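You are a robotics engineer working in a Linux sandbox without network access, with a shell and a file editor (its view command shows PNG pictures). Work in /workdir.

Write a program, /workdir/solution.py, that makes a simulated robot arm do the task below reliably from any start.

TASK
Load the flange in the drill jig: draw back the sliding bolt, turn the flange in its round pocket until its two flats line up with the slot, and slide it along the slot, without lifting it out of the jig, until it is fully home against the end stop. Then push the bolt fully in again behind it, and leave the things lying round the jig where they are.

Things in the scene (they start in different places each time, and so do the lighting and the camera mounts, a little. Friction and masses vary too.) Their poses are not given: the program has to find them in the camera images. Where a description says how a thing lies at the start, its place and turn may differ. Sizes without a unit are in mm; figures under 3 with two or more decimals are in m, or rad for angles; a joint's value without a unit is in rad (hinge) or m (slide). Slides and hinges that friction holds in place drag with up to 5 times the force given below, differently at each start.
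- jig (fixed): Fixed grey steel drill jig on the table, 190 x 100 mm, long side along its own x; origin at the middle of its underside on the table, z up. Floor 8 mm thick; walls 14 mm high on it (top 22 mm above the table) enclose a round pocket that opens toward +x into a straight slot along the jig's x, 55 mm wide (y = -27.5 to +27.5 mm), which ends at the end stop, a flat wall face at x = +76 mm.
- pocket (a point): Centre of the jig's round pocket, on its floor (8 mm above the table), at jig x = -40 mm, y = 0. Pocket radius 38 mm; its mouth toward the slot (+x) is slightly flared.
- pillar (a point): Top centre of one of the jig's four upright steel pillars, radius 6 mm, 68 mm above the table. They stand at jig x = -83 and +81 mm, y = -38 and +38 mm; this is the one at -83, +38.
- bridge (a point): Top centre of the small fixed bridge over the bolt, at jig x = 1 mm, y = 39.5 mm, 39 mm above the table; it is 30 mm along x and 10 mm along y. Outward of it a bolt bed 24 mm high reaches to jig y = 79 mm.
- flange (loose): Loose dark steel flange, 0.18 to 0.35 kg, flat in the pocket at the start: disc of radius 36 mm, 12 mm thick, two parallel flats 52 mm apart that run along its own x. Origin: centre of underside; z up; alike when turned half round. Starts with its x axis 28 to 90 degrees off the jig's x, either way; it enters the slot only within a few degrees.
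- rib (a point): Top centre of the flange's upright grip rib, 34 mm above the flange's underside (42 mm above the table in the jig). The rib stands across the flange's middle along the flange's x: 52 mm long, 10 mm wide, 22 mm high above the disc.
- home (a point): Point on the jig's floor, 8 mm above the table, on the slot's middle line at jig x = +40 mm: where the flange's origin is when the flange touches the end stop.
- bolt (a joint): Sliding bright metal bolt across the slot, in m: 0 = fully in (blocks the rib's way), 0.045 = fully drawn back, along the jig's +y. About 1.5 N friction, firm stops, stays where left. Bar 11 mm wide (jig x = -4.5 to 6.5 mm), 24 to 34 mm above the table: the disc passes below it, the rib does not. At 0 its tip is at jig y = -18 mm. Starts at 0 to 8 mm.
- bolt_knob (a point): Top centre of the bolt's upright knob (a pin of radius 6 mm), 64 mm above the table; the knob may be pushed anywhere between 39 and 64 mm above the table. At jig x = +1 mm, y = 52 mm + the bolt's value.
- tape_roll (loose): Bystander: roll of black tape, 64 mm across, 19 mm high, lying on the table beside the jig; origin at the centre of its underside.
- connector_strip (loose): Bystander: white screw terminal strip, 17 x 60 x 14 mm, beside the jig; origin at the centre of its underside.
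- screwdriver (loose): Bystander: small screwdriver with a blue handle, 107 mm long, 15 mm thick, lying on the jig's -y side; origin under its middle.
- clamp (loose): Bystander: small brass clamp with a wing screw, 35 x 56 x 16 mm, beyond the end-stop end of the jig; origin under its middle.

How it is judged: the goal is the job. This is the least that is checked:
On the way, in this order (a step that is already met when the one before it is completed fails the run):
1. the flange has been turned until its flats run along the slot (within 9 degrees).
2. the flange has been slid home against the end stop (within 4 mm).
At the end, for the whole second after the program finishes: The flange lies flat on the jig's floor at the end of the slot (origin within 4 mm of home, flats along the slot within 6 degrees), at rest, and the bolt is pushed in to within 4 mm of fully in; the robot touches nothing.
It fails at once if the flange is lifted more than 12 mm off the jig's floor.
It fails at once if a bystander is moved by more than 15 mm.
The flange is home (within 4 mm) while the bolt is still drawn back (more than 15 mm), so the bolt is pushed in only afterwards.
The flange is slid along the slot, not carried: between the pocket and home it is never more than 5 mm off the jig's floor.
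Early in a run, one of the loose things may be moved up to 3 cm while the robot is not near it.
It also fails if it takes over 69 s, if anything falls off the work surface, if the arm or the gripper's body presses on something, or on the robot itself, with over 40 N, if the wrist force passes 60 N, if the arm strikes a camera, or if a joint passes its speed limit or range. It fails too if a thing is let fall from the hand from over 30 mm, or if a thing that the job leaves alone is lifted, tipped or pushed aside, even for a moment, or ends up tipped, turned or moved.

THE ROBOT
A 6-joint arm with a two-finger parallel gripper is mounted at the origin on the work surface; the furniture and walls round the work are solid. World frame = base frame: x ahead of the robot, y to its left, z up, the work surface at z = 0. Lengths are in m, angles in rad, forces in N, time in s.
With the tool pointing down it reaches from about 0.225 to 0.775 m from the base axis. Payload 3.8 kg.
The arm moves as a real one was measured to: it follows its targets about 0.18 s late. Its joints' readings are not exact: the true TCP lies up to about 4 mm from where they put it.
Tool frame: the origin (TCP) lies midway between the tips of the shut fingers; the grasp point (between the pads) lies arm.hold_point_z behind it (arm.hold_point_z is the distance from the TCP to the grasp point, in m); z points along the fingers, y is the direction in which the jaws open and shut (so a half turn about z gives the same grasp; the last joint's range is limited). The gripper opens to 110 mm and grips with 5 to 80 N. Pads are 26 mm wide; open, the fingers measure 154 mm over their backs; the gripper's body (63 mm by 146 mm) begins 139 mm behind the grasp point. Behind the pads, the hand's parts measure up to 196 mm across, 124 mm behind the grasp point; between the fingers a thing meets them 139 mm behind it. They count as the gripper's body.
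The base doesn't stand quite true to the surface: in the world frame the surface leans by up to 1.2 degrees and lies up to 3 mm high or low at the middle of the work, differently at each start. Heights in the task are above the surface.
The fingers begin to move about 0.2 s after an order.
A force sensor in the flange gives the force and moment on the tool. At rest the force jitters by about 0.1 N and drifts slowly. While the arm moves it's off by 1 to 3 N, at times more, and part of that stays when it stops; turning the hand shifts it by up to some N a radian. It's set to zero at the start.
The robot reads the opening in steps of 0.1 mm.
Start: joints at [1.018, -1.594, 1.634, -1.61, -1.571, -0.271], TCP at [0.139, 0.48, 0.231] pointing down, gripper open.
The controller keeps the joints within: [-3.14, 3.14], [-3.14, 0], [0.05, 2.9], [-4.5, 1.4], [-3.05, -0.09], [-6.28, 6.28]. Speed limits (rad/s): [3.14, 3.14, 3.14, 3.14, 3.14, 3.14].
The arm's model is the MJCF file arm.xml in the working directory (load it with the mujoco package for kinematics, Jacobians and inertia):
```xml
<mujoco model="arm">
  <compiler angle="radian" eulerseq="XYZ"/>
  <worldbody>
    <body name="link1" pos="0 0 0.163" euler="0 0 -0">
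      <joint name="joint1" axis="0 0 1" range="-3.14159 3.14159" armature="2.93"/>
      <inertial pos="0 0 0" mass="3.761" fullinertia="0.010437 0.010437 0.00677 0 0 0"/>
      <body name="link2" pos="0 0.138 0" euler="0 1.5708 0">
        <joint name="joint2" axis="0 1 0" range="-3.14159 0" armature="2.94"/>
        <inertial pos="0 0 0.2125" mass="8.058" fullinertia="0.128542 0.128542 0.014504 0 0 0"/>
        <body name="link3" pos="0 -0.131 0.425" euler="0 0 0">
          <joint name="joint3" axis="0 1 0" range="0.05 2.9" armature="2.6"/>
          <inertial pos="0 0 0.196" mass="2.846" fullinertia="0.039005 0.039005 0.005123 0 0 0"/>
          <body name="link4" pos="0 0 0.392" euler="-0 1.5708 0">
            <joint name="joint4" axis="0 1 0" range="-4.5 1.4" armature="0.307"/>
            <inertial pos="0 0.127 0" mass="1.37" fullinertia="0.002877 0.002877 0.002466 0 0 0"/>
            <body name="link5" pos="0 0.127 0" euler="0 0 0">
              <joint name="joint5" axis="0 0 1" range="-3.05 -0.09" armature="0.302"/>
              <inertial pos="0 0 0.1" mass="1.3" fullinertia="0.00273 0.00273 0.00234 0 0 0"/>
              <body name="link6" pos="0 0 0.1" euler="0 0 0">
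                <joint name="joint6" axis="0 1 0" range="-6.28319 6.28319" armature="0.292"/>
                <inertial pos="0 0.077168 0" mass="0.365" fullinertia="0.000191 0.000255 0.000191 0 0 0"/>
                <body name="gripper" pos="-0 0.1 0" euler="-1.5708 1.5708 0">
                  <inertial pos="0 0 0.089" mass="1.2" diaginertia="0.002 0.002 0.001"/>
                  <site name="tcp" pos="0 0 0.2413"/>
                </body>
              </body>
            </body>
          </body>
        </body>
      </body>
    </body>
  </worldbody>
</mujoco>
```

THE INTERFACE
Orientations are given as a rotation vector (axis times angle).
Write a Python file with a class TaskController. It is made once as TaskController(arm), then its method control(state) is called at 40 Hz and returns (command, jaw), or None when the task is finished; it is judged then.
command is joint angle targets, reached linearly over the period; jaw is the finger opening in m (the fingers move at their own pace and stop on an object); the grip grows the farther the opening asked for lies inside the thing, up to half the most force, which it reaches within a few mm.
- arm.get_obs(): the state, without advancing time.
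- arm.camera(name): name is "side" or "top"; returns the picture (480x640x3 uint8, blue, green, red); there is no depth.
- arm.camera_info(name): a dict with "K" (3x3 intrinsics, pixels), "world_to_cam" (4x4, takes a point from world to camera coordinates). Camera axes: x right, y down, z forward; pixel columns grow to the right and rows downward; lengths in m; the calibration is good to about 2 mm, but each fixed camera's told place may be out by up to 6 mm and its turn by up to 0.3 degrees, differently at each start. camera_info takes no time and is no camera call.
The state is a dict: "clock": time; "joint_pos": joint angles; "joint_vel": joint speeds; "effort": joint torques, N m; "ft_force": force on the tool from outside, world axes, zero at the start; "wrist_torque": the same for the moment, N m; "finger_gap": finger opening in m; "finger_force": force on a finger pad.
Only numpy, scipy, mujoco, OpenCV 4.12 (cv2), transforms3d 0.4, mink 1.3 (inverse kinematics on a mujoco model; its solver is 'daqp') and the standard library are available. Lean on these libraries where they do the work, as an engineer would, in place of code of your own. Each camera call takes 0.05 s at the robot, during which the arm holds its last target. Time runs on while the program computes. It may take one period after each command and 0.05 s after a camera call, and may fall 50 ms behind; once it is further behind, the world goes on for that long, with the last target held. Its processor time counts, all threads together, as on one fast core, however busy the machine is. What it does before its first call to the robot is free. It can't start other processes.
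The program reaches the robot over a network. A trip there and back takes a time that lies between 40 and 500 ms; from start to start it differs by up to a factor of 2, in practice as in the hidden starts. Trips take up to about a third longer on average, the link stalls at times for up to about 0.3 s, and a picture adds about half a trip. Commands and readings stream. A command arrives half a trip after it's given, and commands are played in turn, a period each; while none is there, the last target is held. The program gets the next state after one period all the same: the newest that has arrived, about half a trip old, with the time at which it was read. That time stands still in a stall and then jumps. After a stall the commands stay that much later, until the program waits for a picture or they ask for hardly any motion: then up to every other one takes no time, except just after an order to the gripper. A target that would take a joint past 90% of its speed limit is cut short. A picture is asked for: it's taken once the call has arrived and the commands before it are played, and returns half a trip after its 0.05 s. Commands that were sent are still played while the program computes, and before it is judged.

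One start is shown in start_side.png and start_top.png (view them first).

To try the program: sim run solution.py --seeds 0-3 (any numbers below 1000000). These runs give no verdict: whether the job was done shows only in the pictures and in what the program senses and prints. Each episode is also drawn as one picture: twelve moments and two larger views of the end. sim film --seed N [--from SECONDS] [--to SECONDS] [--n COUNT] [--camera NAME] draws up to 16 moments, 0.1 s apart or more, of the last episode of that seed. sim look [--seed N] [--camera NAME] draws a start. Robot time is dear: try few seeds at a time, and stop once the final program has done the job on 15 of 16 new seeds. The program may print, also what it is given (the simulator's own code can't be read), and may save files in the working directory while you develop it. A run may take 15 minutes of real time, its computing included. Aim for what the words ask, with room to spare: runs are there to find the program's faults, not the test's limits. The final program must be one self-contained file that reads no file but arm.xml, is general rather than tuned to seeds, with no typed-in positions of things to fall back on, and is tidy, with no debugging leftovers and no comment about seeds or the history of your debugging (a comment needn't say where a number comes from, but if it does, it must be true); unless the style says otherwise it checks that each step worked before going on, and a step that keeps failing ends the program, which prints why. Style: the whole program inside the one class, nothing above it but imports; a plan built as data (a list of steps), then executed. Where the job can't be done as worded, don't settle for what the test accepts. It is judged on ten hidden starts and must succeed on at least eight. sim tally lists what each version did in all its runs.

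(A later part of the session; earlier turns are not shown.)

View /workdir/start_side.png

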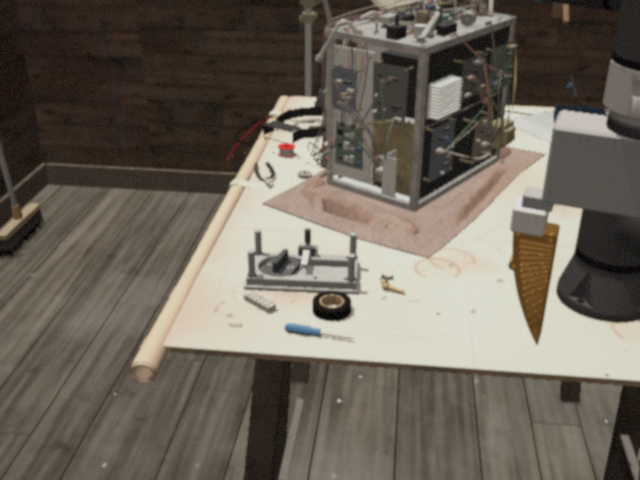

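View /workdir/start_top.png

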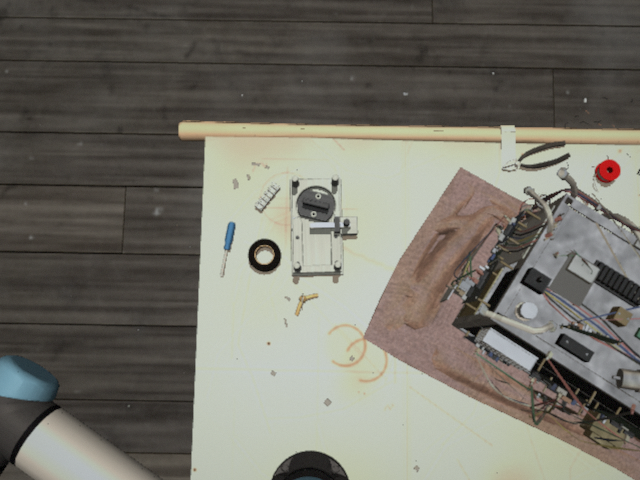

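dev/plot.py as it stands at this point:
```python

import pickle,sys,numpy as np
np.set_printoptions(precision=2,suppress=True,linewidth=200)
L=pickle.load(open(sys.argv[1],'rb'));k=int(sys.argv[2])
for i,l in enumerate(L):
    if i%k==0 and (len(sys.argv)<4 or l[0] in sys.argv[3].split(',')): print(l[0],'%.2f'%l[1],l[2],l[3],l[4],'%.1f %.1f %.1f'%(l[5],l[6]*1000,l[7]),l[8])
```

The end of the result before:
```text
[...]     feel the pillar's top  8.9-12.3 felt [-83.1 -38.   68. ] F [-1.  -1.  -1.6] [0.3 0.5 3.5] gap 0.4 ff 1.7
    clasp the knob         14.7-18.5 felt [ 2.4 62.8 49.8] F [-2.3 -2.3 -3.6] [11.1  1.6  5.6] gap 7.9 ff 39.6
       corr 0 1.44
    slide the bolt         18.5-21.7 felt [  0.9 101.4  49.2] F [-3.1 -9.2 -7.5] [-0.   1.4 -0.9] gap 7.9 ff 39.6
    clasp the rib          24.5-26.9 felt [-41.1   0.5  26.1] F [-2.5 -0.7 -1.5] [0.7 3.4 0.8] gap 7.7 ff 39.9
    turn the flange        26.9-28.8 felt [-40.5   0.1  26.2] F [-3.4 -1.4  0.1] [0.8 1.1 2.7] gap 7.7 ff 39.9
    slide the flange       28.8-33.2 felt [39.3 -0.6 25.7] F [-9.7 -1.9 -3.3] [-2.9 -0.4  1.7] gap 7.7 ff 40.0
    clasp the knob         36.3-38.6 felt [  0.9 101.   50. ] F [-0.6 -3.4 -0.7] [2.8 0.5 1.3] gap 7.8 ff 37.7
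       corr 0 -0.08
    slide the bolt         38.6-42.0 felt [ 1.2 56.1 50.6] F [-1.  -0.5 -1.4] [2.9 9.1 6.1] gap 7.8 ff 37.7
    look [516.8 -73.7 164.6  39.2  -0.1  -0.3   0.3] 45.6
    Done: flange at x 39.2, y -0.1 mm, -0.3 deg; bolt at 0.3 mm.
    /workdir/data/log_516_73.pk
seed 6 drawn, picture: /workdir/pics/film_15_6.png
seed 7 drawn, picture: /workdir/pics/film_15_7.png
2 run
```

```bash
cd /workdir; python dev/plot.py data/log_532_130.pk 6 clasp_the_pillar,feel_the_pillar\'s_top,rise,turn_the_flange,slide_the_flange,let_go_of_the_rib | cut -c1-150; python dev/plot.py data/log_516_73.pk 8 turn_the_flange,slide_the_flange,let_go_of_the_rib | cut -c1-150
```

View /workdir/pics/film_15_6.png

```text
clasp_the_pillar 4.21 [-83. -38.  52.  -0.] [-83.11 -38.02  78.11] [-3.45  6.02  1.4 ] 42.0 42.1 0.0 [ 0.18  0.14 -0.24]
clasp_the_pillar 4.36 [-83. -38.  52.  -0.] [-83.05 -37.99  64.61] [-4.04  5.16  0.61] 42.0 42.1 0.0 [ 0.17  0.13 -0.25]
clasp_the_pillar 4.51 [-83. -38.  52.  -0.] [-82.94 -38.02  55.27] [-3.64  6.49  0.34] 42.0 42.1 0.0 [ 0.19  0.13 -0.25]
clasp_the_pillar 4.66 [-83. -38.  52.  -0.] [-82.94 -38.01  52.59] [-3.28  6.1   0.28] 42.0 42.1 0.0 [ 0.19  0.13 -0.24]
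clasp_the_pillar 4.81 [-83. -38.  52.  -0.] [-82.98 -38.01  52.1 ] [-3.68  6.59  0.45] 42.0 42.1 0.0 [ 0.19  0.14 -0.23]
clasp_the_pillar 4.96 [-83.   -38.01  52.    -0.  ] [-83.   -38.    52.02] [-0.03 -0.31 -0.26] 40.8 42.1 0.0 [ 0.19  0.13 -0.24]
clasp_the_pillar 5.11 [-83.   -38.01  52.    -0.  ] [-83.   -38.    52.01] [-0.03 -0.03 -0.28] 38.4 42.1 0.0 [ 0.19  0.12 -0.25]
clasp_the_pillar 5.26 [-83.   -38.01  52.    -0.  ] [-83.   -38.    52.01] [-0.26 -0.06 -0.24] 36.0 41.4 0.0 [ 0.18  0.13 -0.24]
clasp_the_pillar 5.41 [-83.   -38.01  52.    -0.  ] [-83.   -38.01  51.99] [ 0.49 -0.16 -0.11] 33.6 39.0 0.0 [ 0.2   0.14 -0.23]
clasp_the_pillar 5.56 [-83. -38.  52.  -0.] [-83. -38.  52.] [0.07 0.35 0.12] 31.2 36.7 0.0 [ 0.18  0.13 -0.24]
clasp_the_pillar 5.72 [-83.   -38.01  52.    -0.  ] [-83. -38.  52.] [0.04 0.02 0.05] 28.8 34.1 0.0 [ 0.19  0.13 -0.24]
clasp_the_pillar 5.86 [-83.   -38.01  52.    -0.  ] [-83.   -38.01  52.  ] [-0.04 -0.27 -0.14] 26.4 31.9 0.0 [ 0.19  0.13 -0.24]
clasp_the_pillar 6.01 [-83.   -38.01  52.    -0.  ] [-83.01 -38.01  52.01] [-0.01  0.03 -0.3 ] 24.0 29.5 0.0 [ 0.2   0.13 -0.24]
clasp_the_pillar 6.16 [-83.   -38.01  52.    -0.  ] [-83.   -38.01  52.  ] [ 0.08 -0.02  0.14] 21.6 27.1 0.0 [ 0.18  0.14 -0.24]
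clasp_the_pillar 6.32 [-83.   -38.01  52.    -0.  ] [-83.   -38.01  52.01] [-0.34 -0.15 -0.24] 19.2 24.5 0.0 [ 0.17  0.14 -0.24]
clasp_the_pillar 6.46 [-83. -38.  52.  -0.] [-83.   -38.01  52.  ] [-0.21  0.28 -0.01] 16.8 22.3 0.0 [ 0.18  0.13 -0.24]
clasp_the_pillar 6.60 [-83.   -38.09  52.    -0.  ] [-83.   -38.1   51.99] [-0.06 -1.44  0.04] 14.4 20.0 0.6 [-0.22  0.13 -0.24]
clasp_the_pillar 6.77 [-83.   -38.67  52.    -0.  ] [-82.99 -38.69  51.93] [-0.02 -5.57 -0.15] 12.0 17.4 2.6 [-1.57  0.12 -0.25]
clasp_the_pillar 6.91 [-83.   -39.74  52.    -0.  ] [-82.99 -39.59  51.9 ] [ 0.2  -9.25  0.77] 9.6 15.2 4.8 [-3.01  0.06 -0.26]
clasp_the_pillar 7.07 [-83.   -40.94  52.    -0.  ] [-82.98 -40.75  51.89] [  0.35 -11.45   1.76] 7.2 12.7 5.6 [-3.59  0.   -0.25]
clasp_the_pillar 7.21 [-83.   -42.09  52.    -0.  ] [-82.97 -41.85  51.89] [  0.54 -11.24   1.49] 7.0 10.4 6.3 [-3.74 -0.04 -0.25]
clasp_the_pillar 7.36 [-83.  -42.8  52.   -0. ] [-82.96 -42.49  51.92] [ 0.25 -7.    1.08] 7.0 8.4 32.2 [-2.17  0.04 -0.25]
clasp_the_pillar 7.51 [-83.   -42.82  52.    -0.  ] [-82.96 -42.69  51.93] [ 0.06 -1.57 -0.78] 7.0 8.1 40.0 [-0.46  0.16 -0.26]
clasp_the_pillar 7.66 [-83.   -42.76  52.    -0.  ] [-82.96 -42.77  51.93] [-0.19  0.02 -0.51] 7.0 8.1 40.0 [ 0.19  0.18 -0.25]
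clasp_the_pillar 7.81 [-83.   -42.75  52.    -0.  ] [-82.96 -42.78  51.93] [-0.52  0.39 -0.77] 7.0 8.1 40.0 [ 0.21  0.19 -0.24]
rise 8.27 [-82.97 -38.04  52.65  -0.  ] [-82.97 -38.04  51.99] [-0.35  0.45  0.12] 26.0 24.1 0.0 [ 0.19  0.15 -0.26]
rise 8.41 [-82.98 -38.03  62.3   -0.  ] [-82.96 -38.04  52.05] [-0.03 -0.01 -0.48] 26.0 25.9 0.0 [ 0.19  0.15 -0.25]
rise 8.57 [-82.99 -38.01  75.95  -0.  ] [-82.82 -38.07  55.36] [-0.26 -0.72 -1.02] 26.0 26.0 0.0 [ 0.19  0.13 -0.24]
rise 8.71 [-83. -38.  80.   0.] [-82.96 -38.02  65.35] [-0.41 -0.05  0.58] 26.0 26.0 0.0 [ 0.19  0.12 -0.25]
feel_the_pillar's_top 8.86 [-83. -38.  80.   0.] [-83.17 -37.96  75.66] [ 0.04  0.11 -0.09] 0.0 26.0 0.0 [ 0.2   0.13 -0.24]
feel_the_pillar's_top 9.01 [-83. -38.  80.   0.] [-83.09 -37.98  79.18] [-0.74 -0.42 -0.33] 0.0 26.0 0.0 [ 0.21  0.13 -0.25]
feel_the_pillar's_top 9.16 [-83. -38.  80.   0.] [-83.04 -37.99  79.85] [-0.42 -0.   -1.09] 0.0 2.5 0.0 [ 0.2   0.13 -0.24]
feel_the_pillar's_top 9.32 [-83. -38.  80.   0.] [-83.   -38.01  79.97] [-0.03  0.27 -0.83] 0.0 0.4 0.0 [ 0.21  0.13 -0.25]
feel_the_pillar's_top 9.46 [-83.  -38.   79.5   0. ] [-83.   -38.    79.99] [0.08 0.08 0.02] 0.0 0.4 0.0 [ 0.21  0.11 -0.25]
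feel_the_pillar's_top 9.61 [-83.   -38.    78.75   0.  ] [-83.01 -37.99  79.9 ] [-0.57  0.35  0.22] 0.0 0.4 0.0 [ 0.21  0.14 -0.25]
feel_the_pillar's_top 9.76 [-83. -38.  78.   0.] [-83.   -38.    79.34] [-0.13 -0.07  0.62] 0.0 0.4 0.0 [ 0.2   0.14 -0.25]
feel_the_pillar's_top 9.90 [-83.   -38.    77.38   0.  ] [-83.   -38.01  78.68] [ 0.18 -0.54  0.55] 0.0 0.4 0.0 [ 0.21  0.13 -0.24]
feel_the_pillar's_top 10.06 [-83.   -38.    76.63   0.  ] [-83.   -38.    77.99] [ 0.25 -0.09  0.45] 0.0 0.4 0.0 [ 0.18  0.11 -0.23]
feel_the_pillar's_top 10.21 [-83.   -38.    75.88   0.  ] [-83.  -38.   77.3] [-0.01  0.13  0.91] 0.0 0.4 0.0 [ 0.17  0.13 -0.24]
feel_the_pillar's_top 10.36 [-83.   -38.    75.13   0.  ] [-83.   -38.    76.56] [ 0.45 -0.38  0.99] 0.0 0.4 0.0 [ 0.18  0.13 -0.24]
feel_the_pillar's_top 10.48 [-83.  -38.   74.5   0. ] [-83.   -38.01  75.93] [ 0.06 -0.43  1.  ] 0.0 0.4 0.0 [ 0.18  0.16 -0.26]
feel_the_pillar's_top 10.67 [-83.   -38.    74.13   0.  ] [-82.99 -38.    75.07] [ 0.15 -0.02  0.91] 0.0 0.4 0.0 [ 0.18  0.14 -0.23]
feel_the_pillar's_top 10.82 [-83.   -38.    73.38   0.  ] [-83.   -38.    74.68] [ 0.15 -0.25  1.42] 0.0 0.4 0.0 [ 0.18  0.13 -0.23]
feel_the_pillar's_top 10.96 [-83.   -38.    72.75   0.  ] [-83.  -38.   74.2] [ 0.3  -0.18  1.2 ] 0.0 0.4 0.0 [ 0.18  0.14 -0.23]
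feel_the_pillar's_top 11.10 [-83.   -38.    72.13   0.  ] [-83.   -38.    73.55] [ 0.08 -0.21  1.05] 0.0 0.4 0.0 [ 0.18  0.13 -0.24]
feel_the_pillar's_top 11.26 [-83.   -38.    71.38   0.  ] [-83.   -38.    72.76] [-0.03 -0.27  0.96] 0.0 0.4 0.0 [ 0.18  0.14 -0.24]
feel_the_pillar's_top 11.42 [-83.   -38.    70.63   0.  ] [-83.   -38.    71.98] [-0.11 -0.15  1.02] 0.0 0.4 0.0 [ 0.19  0.15 -0.26]
feel_the_pillar's_top 11.56 [-83.   -38.    69.88   0.  ] [-83.   -38.    71.27] [-0.15 -0.04  1.58] 0.0 0.4 0.0 [ 0.18  0.13 -0.25]
feel_the_pillar's_top 11.71 [-83.   -38.    69.13   0.  ] [-83.   -38.    70.52] [-0.42 -0.06  1.53] 0.0 0.4 0.0 [ 0.18  0.15 -0.25]
feel_the_pillar's_top 11.87 [-83.   -38.    68.38   0.  ] [-83.   -38.    69.73] [-0.29 -0.1   0.77] 0.0 0.4 0.0 [ 0.19  0.14 -0.24]
feel_the_pillar's_top 12.02 [-83.   -38.    67.63   0.  ] [-83.   -38.01  68.97] [ 0.32 -0.26  1.23] 0.0 0.4 0.0 [ 0.19  0.15 -0.26]
feel_the_pillar's_top 12.16 [-83.   -38.    66.88   0.  ] [-83.05 -37.98  68.34] [ 0.49 -0.16  2.68] 0.0 0.4 0.9 [ 0.15  0.03 -0.23]
rise 12.22 [-83.  -38.   72.2   0. ] [-83.1  -37.97  67.86] [ 0.86 -0.32  4.52] 0.0 0.4 1.7 [ 0.13 -0.13 -0.24]
rise 12.46 [-83.  -38.   81.1   0. ] [-83.26 -37.93  67.32] [ 2.5  -0.61  9.51] 0.0 0.4 4.2 [-0.   -0.65 -0.24]
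rise 21.76 [  0.89 101.59  50.58  90.  ] [  0.86 101.71  50.06] [ 0.02 -0.25 -0.42] 26.0 23.7 0.0 [-1.25  0.05  0.01]
rise 21.90 [  0.89 101.59  59.68  90.  ] [  0.89 101.62  50.  ] [ 0.2  -0.62 -0.23] 26.0 25.9 0.0 [-1.25  0.04  0.03]
rise 22.06 [  0.89 101.59  74.58  90.  ] [  0.93 101.59  50.11] [ 0.05 -0.32 -0.85] 26.0 26.0 0.0 [-1.27  0.04  0.  ]
rise 22.21 [  0.89 101.59  81.82  90.  ] [  1.02 101.55  53.91] [ 0.06 -0.6  -1.15] 26.0 26.0 0.0 [-1.3   0.05  0.02]
turn_the_flange 26.55 [-39.47   0.13  25.78  68.9 ] [-39.46   0.11  25.99] [ 0.02 -0.25  0.39] 5.0 7.7 40.0 [-0.03 -0.   -0.01]
turn_the_flange 26.71 [-39.47   0.12  25.75  66.95] [-39.46   0.12  25.99] [0.17 0.13 0.71] 5.0 7.7 40.0 [-0.07 -0.12 -0.03]
turn_the_flange 26.87 [-39.47   0.12  25.75  62.55] [-39.52   0.16  25.95] [0.17 0.26 2.59] 5.0 7.7 40.0 [-0.   -0.2  -0.01]
turn_the_flange 27.02 [-39.47   0.1   25.75  55.61] [-39.58   0.23  25.95] [0.01 0.25 2.06] 5.0 7.7 40.0 [ 0.1  -0.12  0.  ]
turn_the_flange 27.16 [-39.48   0.09  25.74  46.6 ] [-39.59   0.23  25.94] [-0.81  0.31  2.15] 5.0 7.7 40.0 [ 0.11 -0.08 -0.  ]
turn_the_flange 27.30 [-39.48   0.07  25.75  36.37] [-39.61   0.21  25.94] [-0.86  0.98  3.04] 5.0 7.7 40.0 [ 0.11 -0.05 -0.03]
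turn_the_flange 27.46 [-39.48   0.05  25.73  25.95] [-39.61   0.21  25.95] [-1.37  1.38  1.92] 5.0 7.7 40.0 [ 0.17 -0.01 -0.06]
turn_the_flange 27.62 [-39.48   0.03  25.73  16.43] [-39.61   0.22  25.94] [-2.84  3.03  1.54] 5.0 7.7 40.0 [ 0.28  0.02 -0.09]
turn_the_flange 27.76 [-39.48   0.02  25.73   8.73] [-39.63   0.23  25.95] [-3.56  3.87  1.78] 5.0 7.7 40.0 [ 0.35  0.03 -0.1 ]
turn_the_flange 27.91 [-39.48   0.01  25.74   3.46] [-39.63   0.22  25.95] [-3.26  4.92  1.62] 5.0 7.7 40.0 [ 0.39  0.03 -0.16]
turn_the_flange 28.07 [-39.48   0.    25.73   0.74] [-39.62   0.2   25.94] [-3.19  4.96  2.18] 5.0 7.7 40.0 [ 0.38  0.04 -0.17]
turn_the_flange 28.22 [-39.48   0.    25.74   0.01] [-39.62   0.18  25.95] [-3.6   5.62  2.05] 5.0 7.7 40.0 [ 0.4   0.02 -0.2 ]
turn_the_flange 28.36 [-39.48   0.    25.74  -0.  ] [-39.62   0.17  25.95] [-3.74  6.34  2.39] 5.0 7.7 40.0 [ 0.43  0.03 -0.22]
turn_the_flange 28.50 [-39.48   0.    25.74  -0.  ] [-39.61   0.17  25.94] [-3.27  6.31  2.03] 5.0 7.7 40.0 [ 0.43  0.02 -0.22]
turn_the_flange 28.65 [-39.48   0.    25.73  -0.  ] [-39.62   0.16  25.94] [-3.29  6.38  1.82] 5.0 7.7 40.0 [ 0.43  0.02 -0.23]
slide_the_flange 28.81 [-39.43   0.5   25.73  -0.  ] [-39.62   0.17  25.94] [-3.25  6.6   2.17] 5.0 7.7 40.0 [ 0.45  0.02 -0.22]
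slide_the_flange 28.96 [-39.08   0.62  25.73  -0.  ] [-39.6    0.31  25.94] [-3.07  5.19  1.67] 5.0 7.7 40.0 [ 0.04 -0.01 -0.24]
slide_the_flange 29.11 [-38.21   0.73  25.73  -0.  ] [-39.52   0.48  25.94] [-3.78  5.19  2.04] 5.0 7.7 40.0 [ 0.03  0.21 -0.25]
slide_the_flange 29.27 [-36.68   0.94  25.74  -0.  ] [-39.07   0.67  25.96] [-3.84  5.9   2.33] 5.0 7.7 40.0 [ 0.17  0.26 -0.26]
slide_the_flange 29.42 [-34.39   1.09  25.75  -0.  ] [-38.05   0.83  25.96] [-3.92  5.78  1.99] 5.0 7.7 40.0 [ 0.17  0.27 -0.25]
slide_the_flange 29.56 [-31.32   1.28  25.76  -0.  ] [-36.47   1.01  25.98] [-4.5   5.35  2.17] 5.0 7.7 40.0 [ 0.18  0.3  -0.25]
slide_the_flange 29.71 [-27.48   1.47  25.78  -0.  ] [-34.08   1.2   26.  ] [-4.6   6.18  2.22] 5.0 7.7 40.0 [ 0.19  0.32 -0.27]
slide_the_flange 29.86 [-22.95   1.65  25.81  -0.  ] [-30.88   1.36  26.01] [-4.2   5.44  2.3 ] 5.0 7.7 40.0 [ 0.07  0.32 -0.26]
slide_the_flange 30.01 [-17.82   1.65  25.81  -0.  ] [-26.99   1.41  26.03] [-5.15  4.09  2.35] 5.0 7.7 40.0 [-0.28  0.38 -0.27]
slide_the_flange 30.16 [-12.22   1.66  25.85  -0.  ] [-22.43   1.43  26.07] [-4.89  3.89  2.58] 5.0 7.7 40.0 [-0.43  0.43 -0.29]
slide_the_flange 30.32 [-6.31  1.67 25.92 -0.  ] [-16.99   1.45  26.13] [-4.88  3.88  3.2 ] 5.0 7.7 40.0 [-0.48  0.44 -0.3 ]
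slide_the_flange 30.47 [-0.23  1.68 25.99 -0.  ] [-11.37   1.46  26.2 ] [-4.74  3.45  3.8 ] 5.0 7.7 40.0 [-0.53  0.46 -0.29]
slide_the_flange 30.60 [ 5.83  1.68 26.04 -0.  ] [-6.11  1.47 26.25] [-4.44  3.54  2.93] 5.0 7.7 40.0 [-0.54  0.46 -0.3 ]
slide_the_flange 30.76 [11.7   1.68 26.11 -0.  ] [ 0.25  1.48 26.33] [-5.05  3.91  3.17] 5.0 7.7 40.0 [-0.53  0.46 -0.3 ]
slide_the_flange 30.84 [17.23  1.68 26.17 -0.  ] [ 3.6   1.48 26.37] [-5.61  3.23  2.79] 5.0 7.7 40.0 [-0.56  0.47 -0.29]
slide_the_flange 31.07 [22.27  1.69 26.25 -0.  ] [11.47  1.49 26.46] [-4.99  3.41  3.33] 5.0 7.7 40.0 [-0.55  0.46 -0.28]
slide_the_flange 31.22 [26.69  1.71 26.31 -0.  ] [15.56  1.49 26.5 ] [-5.18  3.35  3.57] 5.0 7.7 40.0 [-0.56  0.51 -0.28]
slide_the_flange 31.36 [30.4   1.7  26.36 -0.  ] [20.1   1.5  26.56] [-4.84  3.45  3.12] 5.0 7.7 40.0 [-0.58  0.48 -0.3 ]
slide_the_flange 31.52 [33.34  1.73 26.42 -0.  ] [24.9   1.51 26.62] [-4.45  4.38  3.13] 5.0 7.7 40.0 [-0.55  0.46 -0.29]
slide_the_flange 31.66 [35.5   1.73 26.47 -0.  ] [28.6   1.52 26.67] [-4.96  3.35  3.35] 5.0 7.7 40.0 [-0.56  0.47 -0.28]
slide_the_flange 31.80 [36.92  1.76 26.57 -0.  ] [31.61  1.55 26.76] [-4.41  3.46  4.17] 5.0 7.7 40.0 [-0.54  0.48 -0.28]
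slide_the_flange 31.95 [37.69  1.76 26.61 -0.  ] [34.1   1.55 26.8 ] [-4.52  3.73  3.49] 5.0 7.7 40.0 [-0.56  0.46 -0.28]
slide_the_flange 32.11 [37.97  1.76 26.64 -0.  ] [35.95  1.56 26.83] [-4.85  3.71  3.8 ] 5.0 7.7 40.0 [-0.53  0.45 -0.29]
slide_the_flange 32.27 [38.13  1.78 26.66 -0.  ] [37.05  1.56 26.85] [-4.71  3.59  3.03] 5.0 7.7 40.0 [-0.52  0.44 -0.28]
slide_the_flange 32.42 [38.88  1.78 26.67 -0.  ] [37.55  1.56 26.87] [-4.71  3.47  2.55] 5.0 7.7 40.0 [-0.52  0.43 -0.3 ]
slide_the_flange 32.57 [39.63  1.78 26.67 -0.  ] [38.05  1.57 26.88] [-4.65  3.41  2.66] 5.0 7.7 40.0 [-0.52  0.44 -0.29]
slide_the_flange 32.72 [40.38  1.78 26.68 -0.  ] [38.74  1.57 26.88] [-4.58  3.69  2.6 ] 5.0 7.7 40.0 [-0.52  0.43 -0.29]
slide_the_flange 32.86 [41.13  1.77 26.69 -0.  ] [39.43  1.57 26.9 ] [-4.79  3.11  2.61] 5.0 7.7 40.0 [-0.53  0.44 -0.3 ]
slide_the_flange 33.01 [41.88  1.79 26.72 -0.  ] [39.96  1.58 26.97] [-7.62  3.69  1.21] 5.0 7.7 40.0 [-0.47  1.41 -0.28]
let_go_of_the_rib 33.16 [40.2   1.6  26.81 -0.  ] [40.23  1.6  27.16] [-11.51   3.97  -0.65] 26.0 7.7 40.0 [-0.44  2.82 -0.29]
let_go_of_the_rib 33.30 [40.2   1.6  26.81 -0.  ] [40.36  1.55 27.35] [-11.8    4.01  -1.06] 26.0 7.7 40.0 [-0.4   3.16 -0.31]
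let_go_of_the_rib 33.47 [40.2   1.6  26.81 -0.  ] [40.28  1.59 26.95] [-3.53  5.99 -0.21] 26.0 16.4 0.0 [ 0.22  0.15 -0.26]
rise 33.62 [40.2  1.6 30.  -0. ] [40.26  1.6  26.81] [-3.49  5.98 -0.39] 26.0 25.6 0.0 [ 0.2   0.14 -0.27]
rise 33.76 [40.2   1.6  44.33 -0.  ] [40.28  1.57 27.33] [-3.64  6.04 -1.13] 26.0 26.0 0.0 [ 0.18  0.15 -0.25]
rise 33.90 [40.2   1.6  64.48 -0.  ] [40.35  1.54 32.85] [-3.69  5.33 -0.85] 26.0 26.0 0.0 [ 0.18  0.13 -0.24]
rise 34.04 [40.2  1.6 78.8 -0. ] [40.21  1.6  46.47] [-3.63  5.4  -0.82] 26.0 26.0 0.0 [ 0.21  0.13 -0.24]
rise 34.22 [40.2  1.6 82.  -0. ] [39.95  1.7  67.16] [-3.06  6.37 -0.59] 26.0 26.0 0.0 [ 0.21  0.13 -0.25]
rise 42.16 [ 1.09 55.52 50.18 90.  ] [ 1.11 55.42 49.96] [ 0.3  -0.18 -0.44] 26.0 22.7 0.0 [-1.23  0.04  0.03]
rise 42.31 [ 1.09 55.52 57.42 90.  ] [ 1.09 55.48 49.99] [ 0.39 -0.05 -0.55] 26.0 25.9 0.0 [-1.23  0.03  0.04]
rise 42.47 [ 1.09 55.52 72.32 90.  ] [ 1.18 55.49 50.91] [ 0.27  0.41 -0.93] 26.0 26.0 0.0 [-1.28  0.06  0.02]
rise 42.61 [ 1.09 55.52 81.42 90.  ] [ 1.2 55.5 57.6] [ 0.05  0.23 -1.18] 26.0 26.0 0.0 [-1.29  0.06 -0.01]
turn_the_flange 27.00 [-41.04   0.49  25.82 -49.9 ] [-41.06   0.51  26.05] [ 0.14 -0.01  0.56] 5.0 7.7 39.9 [ 0.09 -0.04  0.08]
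turn_the_flange 27.22 [-40.95   0.45  25.81 -45.52] [-41.14   0.5   26.03] [-0.27  0.61  1.34] 5.0 7.7 40.0 [ 0.19 -0.05  0.08]
turn_the_flange 27.43 [-40.76   0.36  25.79 -36.46] [-41.21   0.54  26.01] [-0.05  0.56  0.92] 5.0 7.7 40.0 [0.25 0.18 0.06]
turn_the_flange 27.62 [-40.51   0.24  25.8  -24.49] [-41.12   0.5   26.02] [-0.98  0.09  1.7 ] 5.0 7.7 40.0 [0.28 0.19 0.06]
turn_the_flange 27.82 [-40.26   0.13  25.82 -12.73] [-40.92   0.43  26.05] [-1.77  0.35  2.12] 5.0 7.7 40.0 [0.39 0.24 0.03]
turn_the_flange 28.02 [-40.09   0.04  25.86  -4.2 ] [-40.7    0.34  26.09] [-2.37  0.43  2.  ] 5.0 7.7 40.0 [0.41 0.26 0.03]
turn_the_flange 28.23 [-40.01   0.    25.89  -0.41] [-40.55   0.25  26.12] [-1.93 -0.52  1.87] 5.0 7.7 40.0 [0.39 0.29 0.03]
turn_the_flange 28.43 [-40.     0.    25.94   0.  ] [-40.41   0.17  26.17] [-2.65 -0.32  1.93] 5.0 7.7 40.0 [0.35 0.32 0.04]
turn_the_flange 28.62 [-40.     0.    25.97   0.  ] [-40.34   0.14  26.2 ] [-3.07 -0.78  1.6 ] 5.0 7.7 40.0 [0.32 0.32 0.01]
slide_the_flange 28.82 [-40.     0.04  25.99   0.  ] [-40.3    0.11  26.22] [-3.28 -0.64  1.51] 5.0 7.7 39.9 [0.28 0.34 0.01]
slide_the_flange 29.02 [-39.76   0.08  26.     0.  ] [-40.3    0.12  26.23] [-3.14 -0.7   1.18] 5.0 7.7 39.9 [0.26 0.37 0.02]
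slide_the_flange 29.22 [-38.72   0.09  26.01   0.  ] [-40.2    0.14  26.24] [-3.38 -0.84  1.03] 5.0 7.7 39.9 [0.15 0.4  0.02]
slide_the_flange 29.42 [-36.5    0.03  26.01   0.  ] [-39.57   0.1   26.23] [-3.43 -1.53  1.05] 5.0 7.7 39.9 [0.05 0.41 0.05]
slide_the_flange 29.62 [-32.9    0.01  26.     0.  ] [-38.02   0.07  26.23] [-3.3  -1.    1.25] 5.0 7.7 39.9 [0.06 0.42 0.03]
slide_the_flange 29.82 [-27.92  -0.03  25.99   0.  ] [-35.18   0.02  26.21] [-3.66 -1.25  0.76] 5.0 7.7 39.9 [0.04 0.4  0.03]
slide_the_flange 30.02 [-21.7   -0.06  25.96   0.  ] [-31.13  -0.01  26.17] [-3.76 -1.16  0.38] 5.0 7.7 39.9 [0.05 0.4  0.05]
slide_the_flange 30.22 [-14.48  -0.09  25.89   0.  ] [-25.63  -0.04  26.13] [-3.92 -0.87 -0.26] 5.0 7.7 39.9 [0.06 0.36 0.04]
slide_the_flange 30.43 [-6.6  -0.13 25.85  0.  ] [-18.71  -0.08  26.08] [-3.7  -1.25  0.41] 5.0 7.7 39.9 [0.08 0.35 0.04]
slide_the_flange 30.62 [ 1.55 -0.17 25.8   0.  ] [-11.2   -0.1   26.03] [-3.65 -1.72  0.29] 5.0 7.7 39.9 [0.08 0.33 0.04]
slide_the_flange 30.82 [ 9.59 -0.18 25.75  0.  ] [-3.18 -0.14 25.98] [-3.84 -0.65  0.44] 5.0 7.7 39.9 [0.07 0.35 0.03]
slide_the_flange 31.02 [17.09 -0.21 25.69  0.  ] [ 4.91 -0.18 25.93] [-3.98 -1.02  0.02] 5.0 7.7 39.9 [0.07 0.34 0.04]
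slide_the_flange 31.22 [23.72 -0.23 25.64  0.  ] [12.4  -0.19 25.87] [-3.33 -1.08 -0.1 ] 5.0 7.7 39.9 [0.07 0.34 0.04]
slide_the_flange 31.41 [29.19 -0.28 25.6   0.  ] [19.27 -0.22 25.83] [-3.56 -1.13  0.57] 5.0 7.7 39.9 [0.06 0.34 0.05]
slide_the_flange 31.62 [33.31 -0.3  25.54  0.  ] [25.94 -0.26 25.77] [-3.78 -0.56  0.76] 5.0 7.7 39.9 [0.05 0.33 0.04]
slide_the_flange 31.81 [36.04 -0.34 25.53  0.  ] [30.38 -0.28 25.78] [-3.66 -0.96  0.69] 5.0 7.7 39.9 [0.06 0.38 0.05]
slide_the_flange 32.02 [37.49 -0.38 25.51  0.  ] [34.23 -0.32 25.74] [-3.73 -1.11  1.32] 5.0 7.7 39.9 [0.06 0.39 0.06]
slide_the_flange 32.23 [37.97 -0.42 25.5   0.  ] [36.39 -0.36 25.72] [-3.91 -1.13  0.83] 5.0 7.7 39.9 [0.04 0.4  0.04]
slide_the_flange 32.42 [38.38 -0.45 25.49  0.  ] [37.4  -0.39 25.71] [-3.71 -1.23  1.06] 5.0 7.7 39.9 [0.06 0.4  0.05]
slide_the_flange 32.62 [39.38 -0.48 25.47  0.  ] [37.8  -0.43 25.7 ] [-3.82 -0.85  1.17] 5.0 7.7 39.9 [0.07 0.42 0.04]
slide_the_flange 32.82 [40.38 -0.51 25.47  0.  ] [38.51 -0.46 25.7 ] [-3.77 -0.88  1.15] 5.0 7.7 39.9 [0.05 0.41 0.03]
slide_the_flange 33.02 [41.38 -0.55 25.46  0.  ] [39.52 -0.49 25.69] [-4.   -1.01  0.96] 5.0 7.7 39.9 [0.04 0.46 0.06]
let_go_of_the_rib 33.22 [39.86 -0.55 25.44  0.  ] [39.91 -0.55 25.83] [-10.41  -1.75  -3.  ] 26.0 7.7 40.0 [-0.11  2.64  0.04]
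let_go_of_the_rib 33.42 [39.86 -0.55 25.44  0.  ] [40.05 -0.63 26.01] [-10.67  -1.84  -2.46] 26.0 7.7 40.0 [-0.18  2.56  0.04]
```

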